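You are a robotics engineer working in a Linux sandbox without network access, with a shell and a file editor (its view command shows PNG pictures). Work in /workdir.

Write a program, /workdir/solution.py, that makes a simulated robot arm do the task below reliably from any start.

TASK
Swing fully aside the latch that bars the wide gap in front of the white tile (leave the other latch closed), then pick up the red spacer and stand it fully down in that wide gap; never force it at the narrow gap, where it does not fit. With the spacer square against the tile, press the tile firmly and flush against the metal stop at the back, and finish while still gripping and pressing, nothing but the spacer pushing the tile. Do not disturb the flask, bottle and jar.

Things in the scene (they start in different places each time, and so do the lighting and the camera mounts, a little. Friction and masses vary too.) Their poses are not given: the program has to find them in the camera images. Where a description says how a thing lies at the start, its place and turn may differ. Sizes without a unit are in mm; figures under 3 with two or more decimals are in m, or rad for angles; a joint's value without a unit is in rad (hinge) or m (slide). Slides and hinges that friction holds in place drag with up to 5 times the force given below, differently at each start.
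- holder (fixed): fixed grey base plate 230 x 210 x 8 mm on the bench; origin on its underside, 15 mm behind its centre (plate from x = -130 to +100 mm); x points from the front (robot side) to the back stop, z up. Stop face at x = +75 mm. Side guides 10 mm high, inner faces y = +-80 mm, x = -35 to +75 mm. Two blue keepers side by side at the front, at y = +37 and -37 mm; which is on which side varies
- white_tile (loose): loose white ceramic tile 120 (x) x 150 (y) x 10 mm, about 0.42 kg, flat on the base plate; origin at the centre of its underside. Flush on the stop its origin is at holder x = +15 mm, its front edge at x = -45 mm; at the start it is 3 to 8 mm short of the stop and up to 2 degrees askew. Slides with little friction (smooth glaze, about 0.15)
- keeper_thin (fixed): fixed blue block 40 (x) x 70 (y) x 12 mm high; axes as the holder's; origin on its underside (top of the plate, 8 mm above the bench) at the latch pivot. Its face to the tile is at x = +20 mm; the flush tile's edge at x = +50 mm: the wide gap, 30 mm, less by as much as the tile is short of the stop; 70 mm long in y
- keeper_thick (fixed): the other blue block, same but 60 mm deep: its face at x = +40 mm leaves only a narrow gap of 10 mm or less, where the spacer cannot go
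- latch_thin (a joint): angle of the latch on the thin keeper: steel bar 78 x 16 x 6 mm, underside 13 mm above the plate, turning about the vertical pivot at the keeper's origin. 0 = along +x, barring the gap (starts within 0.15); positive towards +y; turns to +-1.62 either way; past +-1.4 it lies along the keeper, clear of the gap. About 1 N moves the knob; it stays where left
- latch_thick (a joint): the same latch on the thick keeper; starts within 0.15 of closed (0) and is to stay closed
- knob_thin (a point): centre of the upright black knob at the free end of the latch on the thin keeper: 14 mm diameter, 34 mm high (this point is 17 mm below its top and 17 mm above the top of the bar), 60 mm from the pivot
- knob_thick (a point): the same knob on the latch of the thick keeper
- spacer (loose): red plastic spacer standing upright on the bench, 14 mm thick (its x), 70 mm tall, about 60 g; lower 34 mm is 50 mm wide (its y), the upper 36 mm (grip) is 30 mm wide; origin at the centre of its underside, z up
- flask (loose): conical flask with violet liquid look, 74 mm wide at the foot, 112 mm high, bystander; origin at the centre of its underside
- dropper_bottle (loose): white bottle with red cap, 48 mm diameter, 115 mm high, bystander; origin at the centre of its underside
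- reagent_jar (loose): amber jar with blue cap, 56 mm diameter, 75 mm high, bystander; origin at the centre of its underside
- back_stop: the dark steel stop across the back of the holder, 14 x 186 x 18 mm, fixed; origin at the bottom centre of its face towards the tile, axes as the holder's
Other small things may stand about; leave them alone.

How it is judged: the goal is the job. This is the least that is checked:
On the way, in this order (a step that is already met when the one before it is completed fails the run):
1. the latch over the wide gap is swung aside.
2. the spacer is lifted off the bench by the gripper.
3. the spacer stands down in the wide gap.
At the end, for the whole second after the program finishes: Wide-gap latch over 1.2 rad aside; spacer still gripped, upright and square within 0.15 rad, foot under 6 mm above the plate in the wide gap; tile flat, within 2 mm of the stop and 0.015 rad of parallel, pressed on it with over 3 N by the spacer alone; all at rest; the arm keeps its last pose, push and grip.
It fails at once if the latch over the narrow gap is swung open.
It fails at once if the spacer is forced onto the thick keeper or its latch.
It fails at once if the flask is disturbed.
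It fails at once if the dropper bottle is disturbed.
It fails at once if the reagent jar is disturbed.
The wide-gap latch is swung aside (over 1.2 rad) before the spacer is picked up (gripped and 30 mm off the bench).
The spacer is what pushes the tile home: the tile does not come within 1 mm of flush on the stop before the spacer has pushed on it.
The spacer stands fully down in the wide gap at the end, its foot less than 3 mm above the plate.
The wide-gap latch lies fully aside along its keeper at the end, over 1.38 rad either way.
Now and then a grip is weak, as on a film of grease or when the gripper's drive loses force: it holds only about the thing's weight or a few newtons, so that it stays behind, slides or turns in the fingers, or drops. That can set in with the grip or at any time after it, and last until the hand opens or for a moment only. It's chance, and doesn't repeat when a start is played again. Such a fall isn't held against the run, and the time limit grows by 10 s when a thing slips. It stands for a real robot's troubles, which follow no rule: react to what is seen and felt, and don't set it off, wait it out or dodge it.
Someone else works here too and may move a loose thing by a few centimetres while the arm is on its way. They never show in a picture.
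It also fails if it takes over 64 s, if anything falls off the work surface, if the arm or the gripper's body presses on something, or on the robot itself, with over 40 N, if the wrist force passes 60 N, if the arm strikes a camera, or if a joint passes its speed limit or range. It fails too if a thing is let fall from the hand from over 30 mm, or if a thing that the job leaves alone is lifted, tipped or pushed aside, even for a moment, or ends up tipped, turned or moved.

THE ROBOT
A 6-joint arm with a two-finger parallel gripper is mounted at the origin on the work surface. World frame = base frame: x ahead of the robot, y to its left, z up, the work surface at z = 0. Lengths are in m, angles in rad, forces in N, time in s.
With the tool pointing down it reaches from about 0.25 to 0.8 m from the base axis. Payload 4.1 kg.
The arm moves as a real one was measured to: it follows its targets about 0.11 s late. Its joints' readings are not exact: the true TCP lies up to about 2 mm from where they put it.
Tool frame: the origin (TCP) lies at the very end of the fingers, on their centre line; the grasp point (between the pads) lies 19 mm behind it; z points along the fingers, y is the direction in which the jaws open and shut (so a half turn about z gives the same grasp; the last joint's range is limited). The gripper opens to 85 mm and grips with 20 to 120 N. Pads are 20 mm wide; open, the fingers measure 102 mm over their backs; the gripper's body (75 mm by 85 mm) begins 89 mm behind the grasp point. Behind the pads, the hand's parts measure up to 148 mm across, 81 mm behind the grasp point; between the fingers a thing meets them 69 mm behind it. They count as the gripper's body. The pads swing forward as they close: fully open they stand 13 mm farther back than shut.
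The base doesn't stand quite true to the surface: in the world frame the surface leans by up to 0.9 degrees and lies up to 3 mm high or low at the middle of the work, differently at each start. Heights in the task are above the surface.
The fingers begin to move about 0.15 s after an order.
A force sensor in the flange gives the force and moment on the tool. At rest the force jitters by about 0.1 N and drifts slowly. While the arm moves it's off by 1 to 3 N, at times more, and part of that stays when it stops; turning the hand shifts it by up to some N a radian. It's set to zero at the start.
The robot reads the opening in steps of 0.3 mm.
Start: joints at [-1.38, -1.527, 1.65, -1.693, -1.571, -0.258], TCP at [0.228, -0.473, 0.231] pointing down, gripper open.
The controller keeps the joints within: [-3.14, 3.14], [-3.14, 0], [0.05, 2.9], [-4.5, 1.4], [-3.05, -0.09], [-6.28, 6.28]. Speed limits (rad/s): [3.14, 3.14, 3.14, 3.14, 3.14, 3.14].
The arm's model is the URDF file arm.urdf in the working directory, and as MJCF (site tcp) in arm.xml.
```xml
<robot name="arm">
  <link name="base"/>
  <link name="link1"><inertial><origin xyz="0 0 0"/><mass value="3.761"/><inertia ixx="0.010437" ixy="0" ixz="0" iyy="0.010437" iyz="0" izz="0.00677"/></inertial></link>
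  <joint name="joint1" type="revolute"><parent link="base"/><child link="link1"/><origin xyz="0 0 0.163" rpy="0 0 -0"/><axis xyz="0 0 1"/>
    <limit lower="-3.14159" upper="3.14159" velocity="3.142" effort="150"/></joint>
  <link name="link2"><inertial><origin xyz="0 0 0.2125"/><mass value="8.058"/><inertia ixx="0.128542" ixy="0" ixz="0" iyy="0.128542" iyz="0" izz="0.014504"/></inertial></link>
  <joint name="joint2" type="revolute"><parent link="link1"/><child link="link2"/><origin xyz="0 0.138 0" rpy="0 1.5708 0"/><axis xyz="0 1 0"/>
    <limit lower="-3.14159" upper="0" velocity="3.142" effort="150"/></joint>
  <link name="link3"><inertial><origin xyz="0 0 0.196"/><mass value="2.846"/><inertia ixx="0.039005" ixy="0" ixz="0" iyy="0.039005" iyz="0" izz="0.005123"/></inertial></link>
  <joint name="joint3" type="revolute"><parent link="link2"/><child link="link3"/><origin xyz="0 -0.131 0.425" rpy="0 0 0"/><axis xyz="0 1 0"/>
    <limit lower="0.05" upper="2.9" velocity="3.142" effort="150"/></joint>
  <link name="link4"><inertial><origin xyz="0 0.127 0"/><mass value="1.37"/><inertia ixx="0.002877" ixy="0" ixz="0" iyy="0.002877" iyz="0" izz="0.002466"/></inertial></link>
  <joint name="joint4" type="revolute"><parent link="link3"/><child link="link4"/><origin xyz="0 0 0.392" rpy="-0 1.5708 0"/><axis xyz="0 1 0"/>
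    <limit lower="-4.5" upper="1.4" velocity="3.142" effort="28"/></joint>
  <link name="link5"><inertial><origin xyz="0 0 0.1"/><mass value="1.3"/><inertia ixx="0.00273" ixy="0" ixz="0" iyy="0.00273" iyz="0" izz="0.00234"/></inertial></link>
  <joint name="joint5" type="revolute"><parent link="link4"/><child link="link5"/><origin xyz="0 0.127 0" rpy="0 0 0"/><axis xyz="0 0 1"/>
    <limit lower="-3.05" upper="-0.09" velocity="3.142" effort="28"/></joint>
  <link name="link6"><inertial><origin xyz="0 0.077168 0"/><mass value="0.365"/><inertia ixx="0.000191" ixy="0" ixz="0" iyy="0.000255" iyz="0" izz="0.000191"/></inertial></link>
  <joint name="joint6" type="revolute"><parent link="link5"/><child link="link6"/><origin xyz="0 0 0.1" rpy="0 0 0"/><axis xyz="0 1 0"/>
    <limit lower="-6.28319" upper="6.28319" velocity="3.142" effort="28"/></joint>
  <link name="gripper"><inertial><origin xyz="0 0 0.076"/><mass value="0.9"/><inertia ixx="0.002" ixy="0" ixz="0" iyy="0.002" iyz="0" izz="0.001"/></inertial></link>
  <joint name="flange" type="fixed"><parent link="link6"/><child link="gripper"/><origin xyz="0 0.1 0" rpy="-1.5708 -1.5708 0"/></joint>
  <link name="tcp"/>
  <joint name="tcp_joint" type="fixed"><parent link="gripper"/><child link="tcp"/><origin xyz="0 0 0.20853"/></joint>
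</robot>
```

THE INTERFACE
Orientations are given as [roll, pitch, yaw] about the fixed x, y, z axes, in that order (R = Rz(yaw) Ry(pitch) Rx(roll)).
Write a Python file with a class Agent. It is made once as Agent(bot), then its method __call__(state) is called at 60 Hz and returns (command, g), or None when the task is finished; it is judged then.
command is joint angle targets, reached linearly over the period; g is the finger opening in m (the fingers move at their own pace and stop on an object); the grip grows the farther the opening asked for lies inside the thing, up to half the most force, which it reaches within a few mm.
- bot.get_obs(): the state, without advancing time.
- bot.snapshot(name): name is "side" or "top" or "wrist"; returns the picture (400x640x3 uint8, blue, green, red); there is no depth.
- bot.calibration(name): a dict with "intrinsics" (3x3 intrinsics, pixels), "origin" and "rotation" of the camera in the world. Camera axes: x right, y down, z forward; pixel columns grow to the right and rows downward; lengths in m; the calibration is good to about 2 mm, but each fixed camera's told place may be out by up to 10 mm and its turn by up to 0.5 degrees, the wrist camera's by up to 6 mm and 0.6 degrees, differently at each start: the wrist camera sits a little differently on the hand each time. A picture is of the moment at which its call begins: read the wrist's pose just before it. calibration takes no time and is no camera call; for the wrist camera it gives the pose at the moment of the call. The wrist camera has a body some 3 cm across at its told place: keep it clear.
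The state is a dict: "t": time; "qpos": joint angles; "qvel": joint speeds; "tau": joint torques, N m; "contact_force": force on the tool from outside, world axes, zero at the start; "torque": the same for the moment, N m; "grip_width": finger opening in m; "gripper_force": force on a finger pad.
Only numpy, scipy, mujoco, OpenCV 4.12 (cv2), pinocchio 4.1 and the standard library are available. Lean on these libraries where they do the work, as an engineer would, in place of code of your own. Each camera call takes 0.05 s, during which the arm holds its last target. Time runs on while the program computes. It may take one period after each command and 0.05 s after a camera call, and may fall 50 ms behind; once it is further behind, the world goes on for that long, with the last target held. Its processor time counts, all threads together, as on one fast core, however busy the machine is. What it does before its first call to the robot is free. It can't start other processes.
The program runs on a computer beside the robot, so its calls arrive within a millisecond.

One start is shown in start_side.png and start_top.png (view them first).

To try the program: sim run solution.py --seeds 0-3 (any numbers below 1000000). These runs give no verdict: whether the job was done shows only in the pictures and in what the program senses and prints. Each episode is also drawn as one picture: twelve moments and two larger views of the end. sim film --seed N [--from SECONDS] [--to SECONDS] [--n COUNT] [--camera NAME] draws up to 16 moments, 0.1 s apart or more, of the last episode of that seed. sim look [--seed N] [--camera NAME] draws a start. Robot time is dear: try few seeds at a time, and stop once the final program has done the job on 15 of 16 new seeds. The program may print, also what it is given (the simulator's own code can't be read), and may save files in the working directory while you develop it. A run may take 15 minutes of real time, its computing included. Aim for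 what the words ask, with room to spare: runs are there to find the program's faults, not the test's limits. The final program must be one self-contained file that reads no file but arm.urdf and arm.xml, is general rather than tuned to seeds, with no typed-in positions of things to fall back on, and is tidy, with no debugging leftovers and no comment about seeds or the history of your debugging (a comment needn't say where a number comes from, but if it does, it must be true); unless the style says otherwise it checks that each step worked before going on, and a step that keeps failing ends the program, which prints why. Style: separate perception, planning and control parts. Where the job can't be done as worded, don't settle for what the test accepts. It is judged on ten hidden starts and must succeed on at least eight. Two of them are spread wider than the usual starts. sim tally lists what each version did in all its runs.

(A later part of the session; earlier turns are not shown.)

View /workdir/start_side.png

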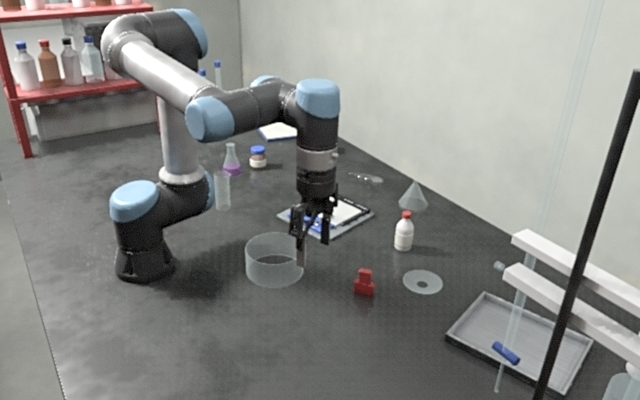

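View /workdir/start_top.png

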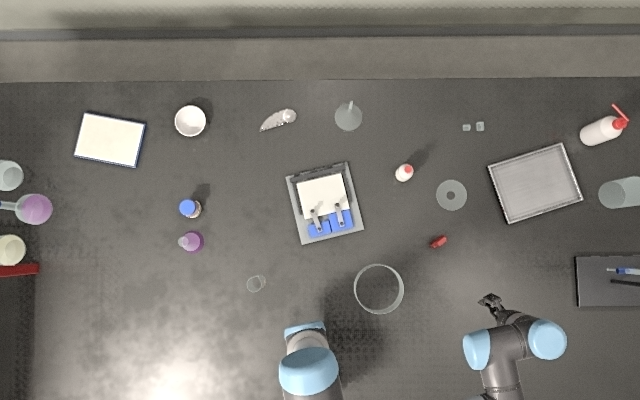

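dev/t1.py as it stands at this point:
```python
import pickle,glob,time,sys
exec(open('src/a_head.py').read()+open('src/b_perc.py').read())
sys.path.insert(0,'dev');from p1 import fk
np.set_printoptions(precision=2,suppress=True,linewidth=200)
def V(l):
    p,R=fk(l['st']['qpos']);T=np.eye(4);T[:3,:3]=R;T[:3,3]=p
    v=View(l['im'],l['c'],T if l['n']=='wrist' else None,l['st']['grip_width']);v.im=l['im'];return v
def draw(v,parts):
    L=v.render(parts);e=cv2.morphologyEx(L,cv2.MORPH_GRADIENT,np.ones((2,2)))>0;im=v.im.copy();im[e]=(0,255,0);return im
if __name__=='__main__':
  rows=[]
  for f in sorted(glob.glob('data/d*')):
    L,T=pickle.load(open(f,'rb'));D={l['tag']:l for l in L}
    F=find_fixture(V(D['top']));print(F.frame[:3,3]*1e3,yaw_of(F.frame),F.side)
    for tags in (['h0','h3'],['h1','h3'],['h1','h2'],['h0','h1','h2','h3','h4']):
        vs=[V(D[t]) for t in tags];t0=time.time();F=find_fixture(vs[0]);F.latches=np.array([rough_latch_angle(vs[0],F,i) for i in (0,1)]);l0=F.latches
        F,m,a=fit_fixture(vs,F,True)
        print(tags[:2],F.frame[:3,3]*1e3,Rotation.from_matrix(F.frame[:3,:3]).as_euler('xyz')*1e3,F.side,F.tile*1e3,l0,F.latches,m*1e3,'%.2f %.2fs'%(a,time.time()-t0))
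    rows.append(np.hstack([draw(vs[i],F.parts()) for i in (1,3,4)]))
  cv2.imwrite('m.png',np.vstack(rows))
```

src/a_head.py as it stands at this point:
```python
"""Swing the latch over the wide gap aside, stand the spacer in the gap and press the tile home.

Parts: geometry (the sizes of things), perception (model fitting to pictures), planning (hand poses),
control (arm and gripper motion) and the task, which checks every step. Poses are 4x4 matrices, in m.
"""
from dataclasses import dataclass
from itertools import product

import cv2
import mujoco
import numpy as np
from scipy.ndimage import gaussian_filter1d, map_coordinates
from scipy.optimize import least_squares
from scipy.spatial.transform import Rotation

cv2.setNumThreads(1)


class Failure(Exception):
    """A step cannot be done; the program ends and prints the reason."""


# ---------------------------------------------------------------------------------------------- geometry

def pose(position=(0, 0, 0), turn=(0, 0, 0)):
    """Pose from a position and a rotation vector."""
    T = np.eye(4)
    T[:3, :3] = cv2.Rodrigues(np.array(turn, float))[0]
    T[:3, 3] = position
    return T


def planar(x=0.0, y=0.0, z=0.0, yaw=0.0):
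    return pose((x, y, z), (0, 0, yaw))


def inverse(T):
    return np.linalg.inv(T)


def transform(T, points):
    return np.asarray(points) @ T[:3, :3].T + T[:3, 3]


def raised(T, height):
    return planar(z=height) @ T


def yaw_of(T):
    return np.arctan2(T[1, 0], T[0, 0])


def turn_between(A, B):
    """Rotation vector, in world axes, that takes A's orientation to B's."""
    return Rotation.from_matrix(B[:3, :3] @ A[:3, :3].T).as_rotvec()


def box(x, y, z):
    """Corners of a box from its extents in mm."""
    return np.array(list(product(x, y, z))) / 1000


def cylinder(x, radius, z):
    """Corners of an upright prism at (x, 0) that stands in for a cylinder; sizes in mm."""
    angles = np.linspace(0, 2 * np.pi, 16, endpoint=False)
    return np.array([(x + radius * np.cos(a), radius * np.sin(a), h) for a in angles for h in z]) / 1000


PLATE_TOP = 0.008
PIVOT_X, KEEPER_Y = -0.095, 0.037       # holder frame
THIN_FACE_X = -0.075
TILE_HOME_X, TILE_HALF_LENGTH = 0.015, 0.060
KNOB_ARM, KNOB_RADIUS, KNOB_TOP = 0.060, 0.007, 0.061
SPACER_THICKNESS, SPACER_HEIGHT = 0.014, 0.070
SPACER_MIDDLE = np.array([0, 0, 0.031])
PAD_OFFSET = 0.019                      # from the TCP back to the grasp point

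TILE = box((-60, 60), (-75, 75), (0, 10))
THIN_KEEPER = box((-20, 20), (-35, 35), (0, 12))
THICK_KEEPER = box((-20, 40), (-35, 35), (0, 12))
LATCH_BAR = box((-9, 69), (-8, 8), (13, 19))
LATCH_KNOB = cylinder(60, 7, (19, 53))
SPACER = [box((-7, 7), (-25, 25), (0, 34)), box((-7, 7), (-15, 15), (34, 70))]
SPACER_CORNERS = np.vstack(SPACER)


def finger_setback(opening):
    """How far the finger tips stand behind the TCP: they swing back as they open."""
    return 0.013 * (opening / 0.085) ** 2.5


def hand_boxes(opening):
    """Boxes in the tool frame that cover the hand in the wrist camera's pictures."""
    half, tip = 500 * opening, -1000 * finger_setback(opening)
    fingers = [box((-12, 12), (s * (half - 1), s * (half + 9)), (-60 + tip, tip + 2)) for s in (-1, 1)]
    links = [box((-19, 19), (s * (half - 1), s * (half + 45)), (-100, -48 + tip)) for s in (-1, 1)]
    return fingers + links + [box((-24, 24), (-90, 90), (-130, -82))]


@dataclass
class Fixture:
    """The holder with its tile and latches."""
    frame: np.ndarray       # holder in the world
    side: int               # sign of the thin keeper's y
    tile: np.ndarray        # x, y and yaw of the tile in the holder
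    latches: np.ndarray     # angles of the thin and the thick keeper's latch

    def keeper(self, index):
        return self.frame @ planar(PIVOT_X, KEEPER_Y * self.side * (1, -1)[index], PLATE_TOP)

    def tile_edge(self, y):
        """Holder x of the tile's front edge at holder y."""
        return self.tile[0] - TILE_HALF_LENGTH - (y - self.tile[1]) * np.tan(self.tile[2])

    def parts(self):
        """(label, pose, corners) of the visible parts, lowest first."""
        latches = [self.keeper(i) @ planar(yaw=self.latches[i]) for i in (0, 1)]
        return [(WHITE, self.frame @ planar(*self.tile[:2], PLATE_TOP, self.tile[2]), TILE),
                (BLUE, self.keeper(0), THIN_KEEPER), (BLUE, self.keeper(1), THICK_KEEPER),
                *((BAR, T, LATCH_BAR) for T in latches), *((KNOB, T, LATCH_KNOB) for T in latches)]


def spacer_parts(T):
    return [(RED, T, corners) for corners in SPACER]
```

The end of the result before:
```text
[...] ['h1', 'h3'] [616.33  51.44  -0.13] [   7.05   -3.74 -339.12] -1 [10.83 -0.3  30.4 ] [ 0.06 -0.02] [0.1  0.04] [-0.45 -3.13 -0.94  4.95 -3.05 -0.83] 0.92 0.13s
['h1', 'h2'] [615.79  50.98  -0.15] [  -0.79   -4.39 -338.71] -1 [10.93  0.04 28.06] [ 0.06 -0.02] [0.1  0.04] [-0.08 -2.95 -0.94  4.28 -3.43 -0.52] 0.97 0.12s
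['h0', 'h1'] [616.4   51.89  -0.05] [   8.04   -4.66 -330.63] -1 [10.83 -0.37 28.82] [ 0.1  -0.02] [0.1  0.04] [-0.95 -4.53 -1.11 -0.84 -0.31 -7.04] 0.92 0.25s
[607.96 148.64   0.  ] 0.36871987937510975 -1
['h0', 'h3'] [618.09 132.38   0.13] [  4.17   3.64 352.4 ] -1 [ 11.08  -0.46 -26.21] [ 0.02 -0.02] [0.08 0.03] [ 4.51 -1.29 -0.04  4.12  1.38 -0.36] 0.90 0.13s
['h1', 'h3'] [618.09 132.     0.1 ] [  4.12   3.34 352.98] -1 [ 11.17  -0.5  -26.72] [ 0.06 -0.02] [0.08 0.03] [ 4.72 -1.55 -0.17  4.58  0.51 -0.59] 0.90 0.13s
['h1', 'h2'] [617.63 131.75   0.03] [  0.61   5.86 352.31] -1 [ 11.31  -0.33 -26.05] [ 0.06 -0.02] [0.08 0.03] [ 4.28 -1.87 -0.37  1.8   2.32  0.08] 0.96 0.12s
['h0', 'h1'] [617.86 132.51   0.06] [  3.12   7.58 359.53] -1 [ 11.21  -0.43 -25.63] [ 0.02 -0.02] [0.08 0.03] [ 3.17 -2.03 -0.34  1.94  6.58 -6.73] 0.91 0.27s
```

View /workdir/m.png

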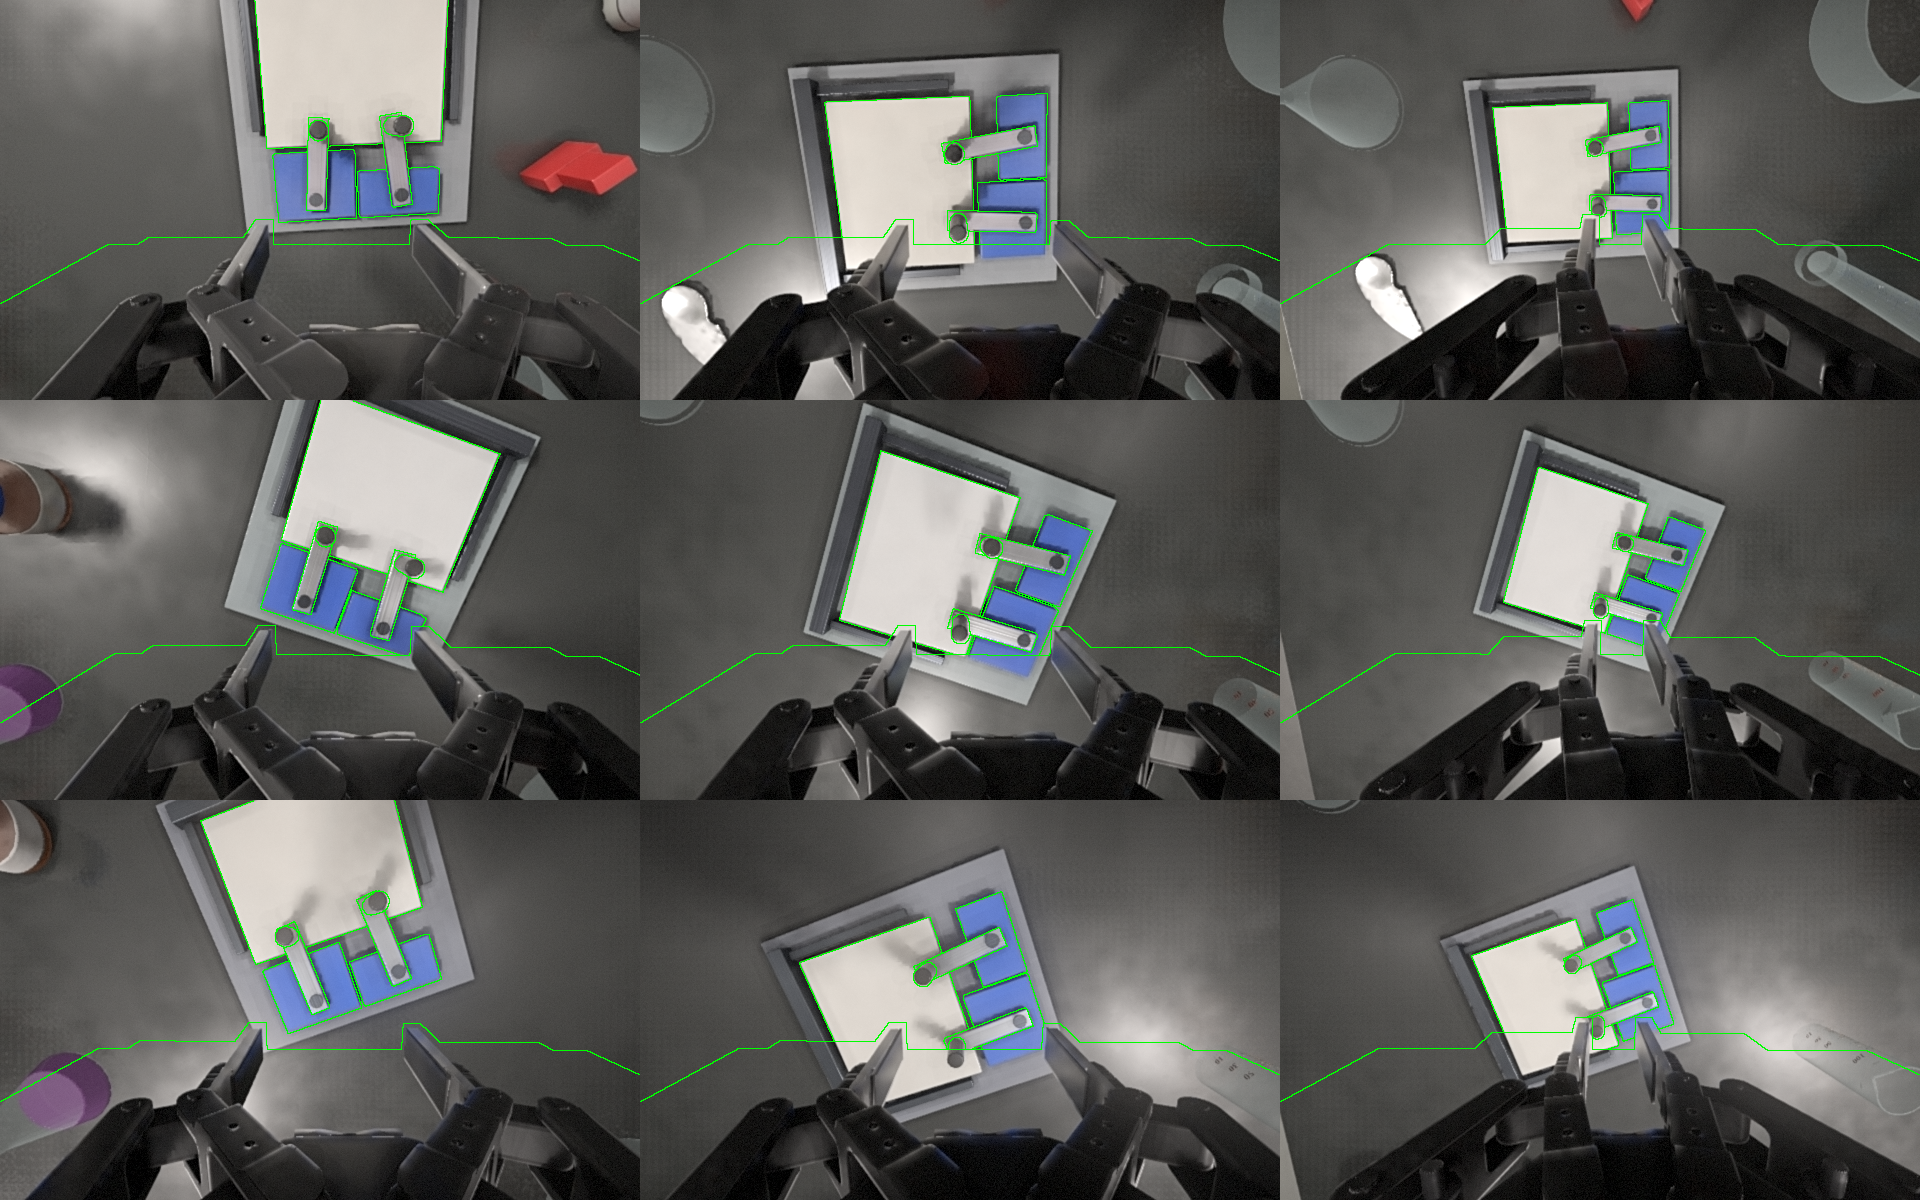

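```bash
cd /workdir; cat > dev/t2.py <<'E'
exec(open('dev/t1.py').read().split("if __name__")[0])
lens=np.zeros(5)
def project(self,points):
    c=transform(inverse(self.camera),points);n=c[...,:2]/np.maximum(c[...,2:],.01);r2=np.minimum((n**2).sum(-1,keepdims=True),1.5)
    return n*(1+lens[0]*r2+lens[4]*r2*r2)*self.K[0,0]*(1+lens[1])+self.K[:2,2]+lens[2:4]
View.project=project
for f in sorted(glob.glob('data/d*')):
  L,T=pickle.load(open(f,'rb'));D={l['tag']:l for l in L}
  for sp in ([1e-9]*5,[.1,1e-9,1e-9,1e-9,1e-9],[.1,.02,1e-9,1e-9,1e-9],[.1,.02,3,3,.05]):
    lens[:]=0
    vs=[V(D[t]) for t in ['h0','h1','h2','h3','h4','s1']];G=find_fixture(vs[0])
    fx=lambda x:Fixture(G.frame @ pose(x[:3], x[3:6]), G.side, G.tile + x[6:9], G.latches + x[9:11])
    def model(x):
        lens[:]=x[17:]
        for v in vs:v.set_mount(x[11:17])
        return fx(x).parts()
    x,a=fit_edges(vs,model,[0.01, 0.01, 0.003, 0.008, 0.008, 0.05,0.005, 0.005, 0.03, 0.2, 0.2]+[.004]*3+[.006]*3+sp,(12,8,4,2.5,2.5,2.5));F=fx(x);P=model(x)
    e=[(P[i][0],np.sum((v.project(transform(P[i][1],p))-e)*n,1)) for v in vs for i,p,e,n in match_edges(v,P,2.5)]
    print(F.frame[:3,3]*1e3,Rotation.from_matrix(F.frame[:3,:3]).as_euler('xyz')*1e3,F.tile*1e3,x[11:17]*1e3,x[17:]*[100,100,1,1,100],'%.2f'%a,[(round(float(np.median(z)),2),round(float(np.median(abs(z-np.median(z)))),2)) for k in (1,2,3,4) for z in [np.concatenate([b for l,b in e if l==k])]])
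E
OMP_NUM_THREADS=1 python dev/t2.py
```

```text
[627.28 -39.43   0.47] [ -0.11 -16.77  63.42] [ 10.63   0.89 -14.96] [-1.07 -0.24  0.8   0.09  7.48 -6.9 ] [0. 0. 0. 0. 0.] 0.92 [(-0.12, 0.15), (0.29, 0.26), (-0.25, 0.53), (0.44, 0.43)]
[627.3  -39.38   0.61] [  1.26 -18.    63.84] [ 10.56   0.93 -14.68] [-1.46 -0.37  1.03 -0.4   8.77 -7.18] [-0.34  0.    0.    0.    0.  ] 0.92 [(-0.1, 0.13), (0.32, 0.23), (-0.23, 0.5), (0.42, 0.51)]
[627.3  -39.38   0.67] [  1.3  -17.94  63.82] [ 10.56   0.93 -14.67] [-1.47 -0.37  1.13 -0.45  8.78 -7.17] [-0.34 -0.06  0.    0.    0.  ] 0.92 [(-0.09, 0.13), (0.32, 0.23), (-0.23, 0.5), (0.42, 0.51)]
[627.3  -39.36   0.13] [  2.77 -16.29  63.8 ] [ 10.53   0.94 -14.72] [-1.77  0.42  0.33 -5.83  8.47 -6.99] [-0.14  0.27 -0.42  2.66 -0.22] 0.92 [(-0.06, 0.1), (0.31, 0.24), (-0.2, 0.54), (0.38, 0.45)]
[616.41  51.9   -0.05] [   8.03   -4.69 -330.5 ] [10.82 -0.38 28.7 ] [-0.95 -4.52 -1.11 -0.83 -0.3  -7.05] [0. 0. 0. 0. 0.] 0.92 [(-0.06, 0.18), (0.45, 0.31), (-0.39, 0.3), (0.58, 0.48)]
[616.41  51.91  -0.14] [   8.73   -3.51 -330.46] [10.79 -0.37 28.78] [-0.96 -4.45 -1.25 -0.59 -0.2  -7.21] [0.43 0.   0.   0.   0.  ] 0.92 [(-0.06, 0.2), (0.44, 0.32), (-0.4, 0.31), (0.55, 0.44)]
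[616.41  51.91  -0.28] [   8.92   -3.36 -330.47] [10.78 -0.37 28.81] [-0.98 -4.43 -1.5  -0.41 -0.1  -7.21] [0.53 0.12 0.   0.   0.  ] 0.92 [(-0.05, 0.2), (0.44, 0.32), (-0.4, 0.31), (0.53, 0.42)]
[616.42  51.9   -0.23] [   8.77   -3.6  -330.33] [10.79 -0.32 29.18] [-1.07 -4.17 -1.36 -3.64 -1.26 -7.82] [ 0.57  0.02 -0.48  1.27 -1.24] 0.93 [(-0.05, 0.18), (0.43, 0.31), (-0.39, 0.32), (0.51, 0.42)]
[617.87 132.51   0.06] [  3.2    7.67 359.45] [ 11.21  -0.43 -25.62] [ 3.17 -2.04 -0.34  1.91  6.58 -6.65] [0. 0. 0. 0. 0.] 0.92 [(-0.03, 0.08), (0.2, 0.19), (-0.44, 0.42), (0.38, 0.36)]
[617.84 132.48  -0.06] [  3.46   8.76 359.16] [ 11.21  -0.41 -25.28] [ 3.19 -1.91 -0.53  2.4   6.53 -6.52] [0.54 0.   0.   0.   0.  ] 0.92 [(-0.04, 0.07), (0.18, 0.19), (-0.44, 0.43), (0.33, 0.41)]
[617.84 132.47  -0.27] [  3.59   8.93 359.02] [ 11.2   -0.4  -25.26] [ 3.2  -1.88 -0.91  2.64  6.49 -6.44] [0.61 0.2  0.   0.   0.  ] 0.92 [(-0.04, 0.07), (0.18, 0.19), (-0.42, 0.43), (0.32, 0.39)]
[617.81 132.46  -0.35] [  4.07   8.35 358.81] [ 11.24  -0.43 -25.44] [ 3.05 -1.71 -1.03  0.25  4.04 -6.29] [ 1.07  0.19 -0.97  0.95 -1.65] 0.92 [(-0.01, 0.06), (0.16, 0.18), (-0.42, 0.43), (0.28, 0.39)]
```

```bash
cd /workdir; python - <<'E'
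s=open('src/a_head.py').read()
a=s.index("    fingers = [box((-12");b=s.index("@dataclass")
s=s[:a]+'''    fingers = [box((-11, 11), (s * (half - 0.5), s * (half + 9)), (-70 + tip, tip + 1)) for s in (-1, 1)]
    links = [box((-11, 11), (s * (half - 1), s * (half + 45)), (-120, -62 + tip)) for s in (-1, 1)]
    return fingers + links + [box((-11, 11), (-90, 90), (-140, -92))]


'''+s[b:]
open('src/a_head.py','w').write(s)
E
cat >> src/b_perc.py <<'E'
RESTING = [pose(), pose(turn=(0, np.pi / 2, 0)), pose(turn=(np.pi / 2, 0, 0)), pose(turn=(np.pi, 0, 0))]


def spacer_sightings(top):
    """Places where the top camera sees a red thing of the spacer's size, likeliest first.
    Red caps rank last, because their white bottles show beside them."""
    sightings = []
    for patch in top.blobs(RED, 3, 15):
        place = top.on_plane(patch.mean(axis=0), 0.03)[0]
        if len(patch) < 400 and place[0] > 0.1 and 0.25 < np.hypot(*place[:2]) < 0.85:
            x, y, w, h = cv2.boundingRect(patch.astype(np.int32))
            around = top.colour[WHITE][max(y - 5, 0):y + h + 5, max(x - 5, 0):x + w + 5]
            sightings.append((np.percentile(around, 90) - np.median(around), place))
    return [place for _, place in sorted(sightings, key=lambda sighting: sighting[0])]


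def find_spacer(views, bench, near):
    """Try every way the spacer can rest on each red patch around `near`. Returns pose and overlap."""
    view = views[-1]
    guesses = []
    for patch in view.blobs(RED, 5, 150):
        for resting in RESTING:
            height = transform(resting, SPACER_MIDDLE)[2] - transform(resting, SPACER_CORNERS)[:, 2].min()
            middle = view.on_plane(patch.mean(axis=0), height)[0]
            if np.linalg.norm(middle[:2] - near[:2]) > 0.12:
                continue
            local = transform(inverse(bench), middle)
            for yaw in np.arange(0, np.pi * (1 if abs(resting[2, 2]) > 0.5 else 2), np.pi / 10):
                T = bench @ planar(*local[:2], height, yaw) @ resting @ pose(-SPACER_MIDDLE)
                guesses.append((red_overlap(view, T), T))
    guesses.sort(key=lambda guess: -guess[0])
    fits = [fit_spacer(views, T, resting_spread(T)) for _, T in guesses[:4]]
    return max(fits, key=lambda fit: fit[1], default=(None, 0.0))


def resting_spread(T):
    """Spread for a spacer that may slide and turn on the bench, but hardly rise or lean."""
    up = np.abs(T[2, :3]) > 0.7
    return np.r_[np.where(up, 0.0005, 0.01), np.where(up, 0.2, 0.002)]


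E
cat > src/c_plan.py <<'E'
# ---------------------------------------------------------------------------------------------- planning

DOWN = pose(turn=(np.pi, 0, 0))     # fingers down; jaws along y, camera on the +x side
HALF_TURN = planar(yaw=np.pi)
TRAVEL_HEIGHT = 0.17                # of the TCP; clears the bystanders, also with the spacer in the hand
FORK_OPENING = 0.026                # straddles a knob without gripping it
LATCH_ASIDE = 1.54
GRIP_HEIGHT = 0.036                 # of the TCP above the spacer's foot


def nearer_turn(T, reference):
    """The tool pose T or its half-turned twin, whichever is nearer to the reference."""
    return min((T, T @ HALF_TURN), key=lambda option: np.linalg.norm(turn_between(reference, option)))


def at_height(T, height):
    return raised(T, height - T[2, 3])


def survey_pose(fixture):
    """Hand over the holder, turned as for the press, with tile and keepers in the wrist camera's view."""
    return fixture.frame @ planar(-0.045, 0.03, 0.12, -np.pi / 2) @ DOWN


def fork_pose(fixture, angle):
    """Open jaws either side of the place of the thin keeper's knob at the given latch angle."""
    facing = np.pi if fixture.side > 0 else 0.0
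    return fixture.keeper(0) @ planar(yaw=angle) @ planar(KNOB_ARM, 0, 0.032, facing) @ DOWN


def viewing_pose(place, tool, height):
    """Hand over a place with the fingers out of the wrist camera's line of sight to it."""
    return planar(*place[:2], height, yaw_of(tool)) @ planar(x=-0.02) @ DOWN


def upright_grasp(spacer, reference):
    """Pads flat on the two broad faces of the grip, so that the press acts square on a pad."""
    return nearer_turn(spacer @ planar(z=GRIP_HEIGHT, yaw=np.pi / 2) @ DOWN, reference)


def gap_pose(fixture, held, tool):
    """Tool pose that stands the spacer (`held`: its pose in the tool) midway between keeper and tile."""
    y = fixture.side * KEEPER_Y
    spacer = fixture.frame @ planar((THIN_FACE_X + fixture.tile_edge(y)) / 2, y, PLATE_TOP)
    options = (spacer @ inverse(held), spacer @ HALF_TURN @ inverse(held))
    return min(options, key=lambda option: np.linalg.norm(turn_between(tool, option)))


E
cat > src/d_ctrl.py <<'E'
# ----------------------------------------------------------------------------------------------- control

RATE = 60
JOINT_SPEED = 2.2       # rad/s, peak
JOINT_RANGE = np.array([[-3.14, 3.14], [-3.14, 0], [0.05, 2.9], [-4.5, 1.4], [-3.05, -0.09], [-6.28, 6.28]])


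class Kinematics:
    def __init__(self):
        self.model = mujoco.MjModel.from_xml_path("arm.xml")
        self.data = mujoco.MjData(self.model)
        self.site = self.model.site("tcp").id

    def forward(self, q):
        self.data.qpos[:] = q
        mujoco.mj_kinematics(self.model, self.data)
        T = np.eye(4)
        T[:3, :3], T[:3, 3] = self.data.site_xmat[self.site].reshape(3, 3), self.data.site_xpos[self.site]
        return T

    def solve(self, T, q):
        """Joint angles near q that put the tool at T, or None."""
        jacobian = np.zeros((6, 6))
        for _ in range(30):
            now = self.forward(q)
            error = np.r_[T[:3, 3] - now[:3, 3], turn_between(now, T)]
            if np.abs(error).max() < 1e-5:
                return q if np.all((q > JOINT_RANGE[:, 0] + 0.03) & (q < JOINT_RANGE[:, 1] - 0.03)) else None
            mujoco.mj_comPos(self.model, self.data)
            mujoco.mj_jacSite(self.model, self.data, jacobian[:3], jacobian[3:], self.site)
            step = np.linalg.solve(jacobian.T @ jacobian + 1e-6 * np.eye(6), jacobian.T @ error)
            q = q + step / max(1.0, np.abs(step).max() / 0.4)
        return None


def straight(A, B):
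    """Path from pose A to pose B, as a function of 0..1."""
    turn = turn_between(A, B)

    def path(u):
        T = pose(turn=u * turn) @ A
        T[:3, 3] = A[:3, 3] + u * (B[:3, 3] - A[:3, 3])
        return T
    return path


class Arm:
    """Motions, each a generator that yields one command per period."""

    def __init__(self, kinematics, state):
        self.kinematics, self.state = kinematics, state
        self.q, self.opening = np.array(state["qpos"]), 0.085
        self.target = kinematics.forward(self.q)
        self.force_zero = np.zeros(3)

    @property
    def tool(self):
        return self.kinematics.forward(self.state["qpos"])

    @property
    def force(self):
        return self.state["contact_force"] - self.force_zero

    def step(self, T):
        q = self.kinematics.solve(T, self.q)
        if q is None:
            raise Failure("the pose is out of the arm's reach")
        self.q, self.target = q, T
        yield self.q, self.opening

    def wait(self, seconds):
        """Hold still; returns the mean force meanwhile."""
        forces = []
        for _ in range(round(seconds * RATE)):
            yield self.q, self.opening
            forces.append(self.force)
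        return np.mean(forces, axis=0)

    def settle(self):
        """Wait until the arm has caught up with its target."""
        for _ in range(RATE // 2):
            yield self.q, self.opening
            if np.abs(self.state["qpos"] - self.q).max() < 4e-4 and np.abs(self.state["qvel"]).max() < 0.01:
                break

    def tare(self):
        self.force_zero = self.force_zero + (yield from self.wait(0.1))

    def follow(self, path, speed, force_limit=25.0):
        """Run along a path with a minimum-jerk profile. Stops and returns False if the force passes the limit."""
        poses, joints = [path(u) for u in np.linspace(0, 1, 9)], [self.q]
        for T in poses[1:]:
            joints.append(self.kinematics.solve(T, joints[-1]))
            if joints[-1] is None:
                raise Failure("the path leaves the arm's reach")
        length = np.linalg.norm(np.diff([T[:3, 3] for T in poses], axis=0), axis=1).sum()
        sweep = 8 * np.abs(np.diff(joints, axis=0)).max()
        duration = max(1.875 * length / speed, 1.875 * sweep / JOINT_SPEED, 2 * np.sqrt(length), np.sqrt(sweep / 2), 0.1)
        start_force = self.state["contact_force"]
        for u in np.linspace(0, 1, int(duration * RATE) + 1)[1:]:
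            yield from self.step(path(u ** 3 * (10 - 15 * u + 6 * u * u)))
            if np.linalg.norm(self.state["contact_force"] - start_force) > force_limit:
                yield from self.step(self.tool)
                return False
        return True

    def move(self, T, speed=0.5):
        """Move through free space."""
        if not (yield from self.follow(straight(self.target, T), speed)):
            raise Failure("the arm met something on its way")

    def approach(self, T, speed, force_limit=8.0):
        """Move where something may be in the way; returns whether it got there."""
        arrived = yield from self.follow(straight(self.target, T), speed, force_limit)
        yield from self.settle()
        return arrived

    def travel(self, T, speed=0.5):
        """Go to T by way of the travel height and come to rest."""
        if np.linalg.norm(T[:2, 3] - self.target[:2, 3]) > 0.1:
            if self.target[2, 3] < TRAVEL_HEIGHT - 0.005:
                yield from self.move(at_height(self.target, TRAVEL_HEIGHT), speed)
            yield from self.move(at_height(T, max(T[2, 3], TRAVEL_HEIGHT)), speed)
        yield from self.move(T, speed)
        yield from self.settle()

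    def set_jaws(self, opening):
        """Order an opening and wait until the fingers have stopped."""
        self.opening = opening
        yield from self.wait(0.25)
        for _ in range(15):
            before = self.state["grip_width"]
            yield from self.wait(0.1)
            if abs(self.state["grip_width"] - before) < 0.0005:
                break

    def creep(self, direction, distance, speed, contact):
        """Advance until the force against the motion passes `contact`; returns whether it did."""
        for _ in range(int(distance / speed * RATE)):
            yield from self.step(pose(direction * speed / RATE) @ self.target)
            if -self.force @ direction > contact:
                yield from self.step(pose(self.tool[:3, 3] - self.target[:3, 3]) @ self.target)
                return True
        return False

    def regulate(self, axes, wanted, seconds):
        """Steer the forces with which the tool pushes along the axes (rows) towards the wanted values."""
        for _ in range(round(seconds * RATE)):
            speeds = np.clip(0.0002 * (wanted + axes @ self.force), -0.003, 0.003)
            yield from self.step(pose(speeds @ axes / RATE) @ self.target)


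E
cat > src/e_task.py <<'E'
# -------------------------------------------------------------------------------------------------- task

class Agent:
    def __init__(self, bot):
        self.kinematics = Kinematics()
        self.bot, self.arm, self.script = bot, None, self.run()
        self.mount = np.zeros(6)

    def __call__(self, state):
        if self.arm is None:
            self.arm = Arm(self.kinematics, state)
        self.arm.state = state
        try:
            return next(self.script, None)
        except Failure as reason:
            print(f"Stopped at {state['t']:.1f} s: {reason}")
            return None

    def look(self, camera="wrist"):
        state, calibration = self.bot.get_obs(), self.bot.calibration(camera)
        image = self.bot.snapshot(camera)
        if camera != "wrist":
            return View(image, calibration)
        view = View(image, calibration, self.kinematics.forward(state["qpos"]), state["grip_width"])
        view.set_mount(self.mount)
        return view

    def run(self):
        arm=self.arm
        top=self.look('top'); F=find_fixture(top); S=spacer_sightings(top); print(S)
        arm.opening=FORK_OPENING
        yield from arm.travel(at_height(survey_pose(F),.15))
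        v1=self.look(); F=find_fixture(v1)
        yield from arm.travel(raised(fork_pose(F,0),.055))
        v2=self.look()
        F,self.mount,a=fit_fixture([v1,v2],F,True);print(F,self.mount,a)
        yield from arm.move(raised(fork_pose(F,F.latches[0]),.03))
        print((yield from arm.approach(fork_pose(F,F.latches[0]),.08)))
        a0=F.latches[0];play=np.arcsin((FORK_OPENING/2-KNOB_RADIUS)/KNOB_ARM);a1=F.side*(LATCH_ASIDE+play)
        print((yield from arm.follow(lambda u:fork_pose(F,a0+u*(a1-a0)),.1,15)))
        yield from arm.move(fork_pose(F,F.side*LATCH_ASIDE))
        yield from arm.move(raised(arm.target,.05))
        yield from arm.travel(survey_pose(F))
        v=self.look();F.latches[0]=rough_latch_angle(v,F,0);F,_,a=fit_fixture([v],F);print(F,a)
        arm.opening=.05
        yield from arm.travel(viewing_pose(S[0],arm.target,.17))
        v=self.look();t=time.time();T,o=find_spacer([v],F.frame,S[0]);print(T,o,time.time()-t)
        G=upright_grasp(T,survey_pose(F))
        yield from arm.travel(raised(G,.055))
        v=self.look();T,o=find_spacer([v],F.frame,T[:3,3]);print(T,o)
        G=upright_grasp(T,arm.target)
        yield from arm.move(raised(G,.045))
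        print((yield from arm.approach(G,.08)))
        v=self.look();print(fit_spacer([v],T,resting_spread(T)))
        yield from arm.set_jaws(0)
        def held(H):
            v=self.look();T,o=fit_spacer([v],v.tool@H,[.001,.004,.004,.1,.005,.005]);H=inverse(v.tool)@T
            print('held',round(arm.state['t'],1),H[:3,3]*1e3,H[:3,2],H[:3,1],round(o,2));return H,v
        H,v=held(inverse(G)@T)
        yield from arm.travel(raised(G,.015),.06)
        H,v=held(H)
        P=gap_pose(F,H,survey_pose(F))
        yield from arm.travel(raised(P,.06),.4)
        H,v=held(H)
        yield from arm.travel(raised(gap_pose(F,H,arm.target),.02),.4)
        H,v=held(H);F,_,a=fit_fixture([v],F);print(F,a)
        P=gap_pose(F,H,arm.target)
        yield from arm.move(raised(P,.016))
        yield from arm.approach(raised(P,.004),.025,5)
        yield from arm.tare()
        print((yield from arm.creep(-F.frame[:3,2],.01,.005,4)),inverse(P)@arm.tool[:,3])
        yield from arm.wait(.3)
        H,v=held(H)
        yield from arm.move(raised(arm.target,.0005))
        yield from arm.wait(.3)
        print((yield from arm.creep(F.frame[:3,0],.025,.008,6)),inverse(P)@arm.tool[:,3])
        yield from arm.regulate(np.array([F.frame[:3,0],-F.frame[:3,2]]),np.array([10,2]),2)
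        H,v=held(H);F,_,a=fit_fixture([v],F);print(F,a,inverse(F.frame)@v.tool@H)
        yield from arm.wait(1)
E
cat > dev/wrap.py <<'E'

import time,pickle,os
np.set_printoptions(precision=4,suppress=True,linewidth=250)
_A=Agent
class _Bot:
    def __init__(s,b): s.b=b;s.log=[]
    def get_obs(s): return s.b.get_obs()
    def calibration(s,n): return s.b.calibration(n)
    def snapshot(s,n):
        c=s.b.calibration(n);st=s.b.get_obs();im=s.b.snapshot(n);s.log.append(dict(n=n,c=c,st=st,im=im));return im
class Agent(_A):
    def __init__(s,bot): super().__init__(_Bot(bot));s.tr=[]
    def __call__(s,st):
        try: r=super().__call__(st)
        except Exception:
            import traceback;print(traceback.format_exc());r=None
        s.tr.append((st,r))
        if r is None or (st['t']>62 and len(s.tr)%300==0):
            f='data/r%05d.pkl'%(abs(hash(tuple(s.bot.log[0]['c']['origin'])))%100000);print('log',f,'t=%.1f'%st['t'])
            pickle.dump((s.bot.log,s.tr,s.mount),open(f,'wb'))
        return r
E
cat > mk.sh <<'E'
cat src/a_head.py src/b_perc.py src/c_plan.py src/d_ctrl.py src/e_task.py > solution.py; cat solution.py dev/wrap.py > dev/run.py
E
sh mk.sh; sim run dev/run.py --seeds 0-1
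```

```text
seed 0: ran (30.07 s, 0.08 s of it while the program computed)
  peaks (forces smoothed over 0.04 s; joint_speed as a share of its limit): {'wrist_N': 8.68, 'joint_speed': 0.69}
  printed:
    [array([ 0.5012, -0.3663,  0.03  ]), array([ 0.695 , -0.2606,  0.03  ])]
    Fixture(frame=array([[ 0.9262,  0.3771, -0.0065,  0.6197],
           [-0.3771,  0.9261, -0.0072,  0.0793],
           [ 0.0033,  0.0091,  1.    ,  0.0019],
           [ 0.    ,  0.    ,  0.    ,  1.    ]]), side=-1, tile=array([0.0077, 0.0001, 0.0175]), latches=array([ 0.0499, -0.005 ])) [-0.0017 -0.0035  0.0027  0.0021  0.0049  0.0015] 0.9056603773584906
    True
    True
    Fixture(frame=array([[ 0.9257,  0.3782, -0.0065,  0.6197],
           [-0.3782,  0.9257, -0.0072,  0.0793],
           [ 0.0033,  0.0091,  1.    ,  0.0019],
           [ 0.    ,  0.    ,  0.    ,  1.    ]]), side=-1, tile=array([ 0.0075, -0.    ,  0.0197]), latches=array([-1.5383, -0.0187])) 0.921146953405018
    [[ 0.9997  0.0217 -0.0065  0.4993]
     [-0.0217  0.9997 -0.0071 -0.3696]
     [ 0.0064  0.0073  1.     -0.0021]
     [ 0.      0.      0.      1.    ]] 0.8651685393258427 0.04918169975280762
    [[ 0.9999  0.0113 -0.0054  0.4985]
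     [-0.0113  0.9999 -0.0075 -0.3701]
     [ 0.0053  0.0075  1.     -0.0023]
     [ 0.      0.      0.      1.    ]] 0.9414634146341463
    True
    (array([[ 0.9999, -0.0127, -0.0031,  0.4977],
           [ 0.0127,  0.9999, -0.0079, -0.3699],
           [ 0.0032,  0.0078,  1.    , -0.0027],
           [ 0.    ,  0.    ,  0.    ,  1.    ]]), np.float64(0.9382022471910112))
    held 15.9 [-0.6836  0.2862 37.9879] [ 0.0006 -0.0013 -1.    ] [-1.      0.0005 -0.0006] 0.98
    held 16.6 [-0.8201  0.4845 39.5908] [-0.0097 -0.0024 -0.9999] [-1.      0.001   0.0097] 0.98
    held 20.1 [-8.4954  1.5152 39.7364] [ 0.1117 -0.0047 -0.9937] [-0.9937  0.0004 -0.1117] 0.92
    held 20.8 [-8.6526  1.6187 40.6142] [ 0.1061 -0.0061 -0.9943] [-0.9944  0.0005 -0.1061] 0.93
    Fixture(frame=array([[ 0.9256,  0.3785, -0.0065,  0.62  ],
           [-0.3786,  0.9255, -0.0072,  0.079 ],
           [ 0.0033,  0.0091,  1.    ,  0.0018],
           [ 0.    ,  0.    ,  0.    ,  1.    ]]), side=-1, tile=array([ 0.0075, -0.    ,  0.021 ]), latches=array([-1.5402, -0.0187])) 0.8387096774193549
    True [-0.0003 -0.0001  0.0029  1.    ]
    held 23.8 [-8.7934  1.6971 40.7521] [ 0.1039 -0.0069 -0.9946] [-0.9946  0.0005 -0.1039] 0.91
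    True [-0.0004 -0.0104  0.0028  1.    ]
    held 27.7 [-8.9522  2.0874 41.6268] [ 0.0995 -0.0087 -0.995 ] [-0.995   0.0004 -0.0995] 0.93
    Fixture(frame=array([[ 0.9255,  0.3788, -0.0066,  0.62  ],
           [-0.3788,  0.9254, -0.0072,  0.0789],
           [ 0.0034,  0.0092,  1.    ,  0.0018],
           [ 0.    ,  0.    ,  0.    ,  1.    ]]), side=-1, tile=array([ 0.0152, -0.0001, -0.0049]), latches=array([-1.5391, -0.0187])) 0.66 [[ 1.     -0.0004  0.0051 -0.0534]
     [ 0.0004  1.      0.0068 -0.0364]
     [-0.0051 -0.0068  1.      0.0042]
     [ 0.      0.      0.      1.    ]]
    log data/r54422.pkl t=28.8
seed 1: ran (28.99 s, 0.09 s of it while the program computed)
  peaks (forces smoothed over 0.04 s; joint_speed as a share of its limit): {'wrist_N': 9.48, 'joint_speed': 0.68}
  printed:
    [array([ 0.4568, -0.3197,  0.03  ]), array([ 0.7008, -0.3011,  0.03  ])]
    Fixture(frame=array([[ 0.9389, -0.3443,  0.0048,  0.6176],
           [ 0.3443,  0.9389, -0.0014,  0.132 ],
           [-0.004 ,  0.003 ,  1.    ,  0.    ],
           [ 0.    ,  0.    ,  0.    ,  1.    ]]), side=-1, tile=array([ 0.0115, -0.0004, -0.0251]), latches=array([0.0752, 0.0308])) [ 0.0044 -0.0007 -0.0001  0.0068  0.002   0.0001] 0.9250535331905781
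    True
    True
    Fixture(frame=array([[ 0.9388, -0.3444,  0.0048,  0.6177],
           [ 0.3445,  0.9388, -0.0014,  0.1324],
           [-0.004 ,  0.003 ,  1.    , -0.    ],
           [ 0.    ,  0.    ,  0.    ,  1.    ]]), side=-1, tile=array([ 0.0111, -0.0006, -0.0255]), latches=array([-1.5095,  0.0137])) 0.8673835125448028
    [[ 0.9573 -0.2889  0.0049  0.4667]
     [ 0.2889  0.9574 -0.0014 -0.3385]
     [-0.0042  0.0028  1.      0.0001]
     [ 0.      0.      0.      1.    ]] 0.8356909684439608 0.04956221580505371
    [[-0.9577  0.2878  0.0049  0.4662]
     [-0.2878 -0.9577 -0.0015 -0.3375]
     [ 0.0043 -0.0029  1.     -0.    ]
     [ 0.      0.      0.      1.    ]] 0.9215039577836411
    True
    (array([[-0.958 ,  0.2866,  0.0048,  0.4658],
           [-0.2866, -0.9581, -0.0013, -0.3369],
           [ 0.0042, -0.0026,  1.    ,  0.0001],
           [ 0.    ,  0.    ,  0.    ,  1.    ]]), np.float64(0.9279788838612368))
    held 15.9 [-0.5155  0.0897 36.1379] [-0.0042  0.0004 -1.    ] [ 1.      0.0001 -0.0042] 0.96
    held 16.6 [-0.4125  0.082  36.2648] [-0.0064  0.001  -1.    ] [ 1.      0.0001 -0.0064] 0.96
    held 20.0 [-7.8234  0.4584 35.6577] [ 0.1175  0.0001 -0.9931] [0.9931 0.     0.1175] 0.95
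    held 20.8 [-7.2595  0.6379 33.5506] [ 0.1219  0.0011 -0.9925] [0.9925 0.0003 0.1219] 0.91
    Fixture(frame=array([[ 0.9389, -0.3441,  0.0048,  0.6179],
           [ 0.3441,  0.9389, -0.0014,  0.133 ],
           [-0.004 ,  0.003 ,  1.    , -0.    ],
           [ 0.    ,  0.    ,  0.    ,  1.    ]]), side=-1, tile=array([ 0.0109, -0.0006, -0.0246]), latches=array([-1.5062,  0.0137])) 0.8604651162790697
    True [ 0.0004 -0.     -0.0027  1.    ]
    held 22.7 [-7.1808  0.4497 32.6672] [ 0.1225  0.0013 -0.9925] [0.9925 0.0002 0.1225] 0.9
    True [ 0.0003 -0.0107 -0.0029  1.    ]
    held 26.6 [-7.2106  0.9102 33.4655] [ 0.118  -0.0004 -0.993 ] [0.993  0.0004 0.118 ] 0.91
    Fixture(frame=array([[ 0.9388, -0.3443,  0.0048,  0.6178],
           [ 0.3443,  0.9389, -0.0014,  0.1331],
           [-0.004 ,  0.003 ,  1.    , -0.0001],
           [ 0.    ,  0.    ,  0.    ,  1.    ]]), side=-1, tile=array([ 0.0148, -0.0006,  0.002 ]), latches=array([-1.5522,  0.0137])) 0.8529411764705882 [[-1.     -0.0005  0.0042 -0.0519]
     [ 0.0005 -1.      0.0038 -0.0371]
     [ 0.0042  0.0038  1.      0.011 ]
     [ 0.      0.      0.      1.    ]]
    log data/r87560.pkl t=27.7
seed 0 drawn, picture: /workdir/pics/film_7_0.png
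seed 1 drawn, picture: /workdir/pics/film_7_1.png
2 run
```

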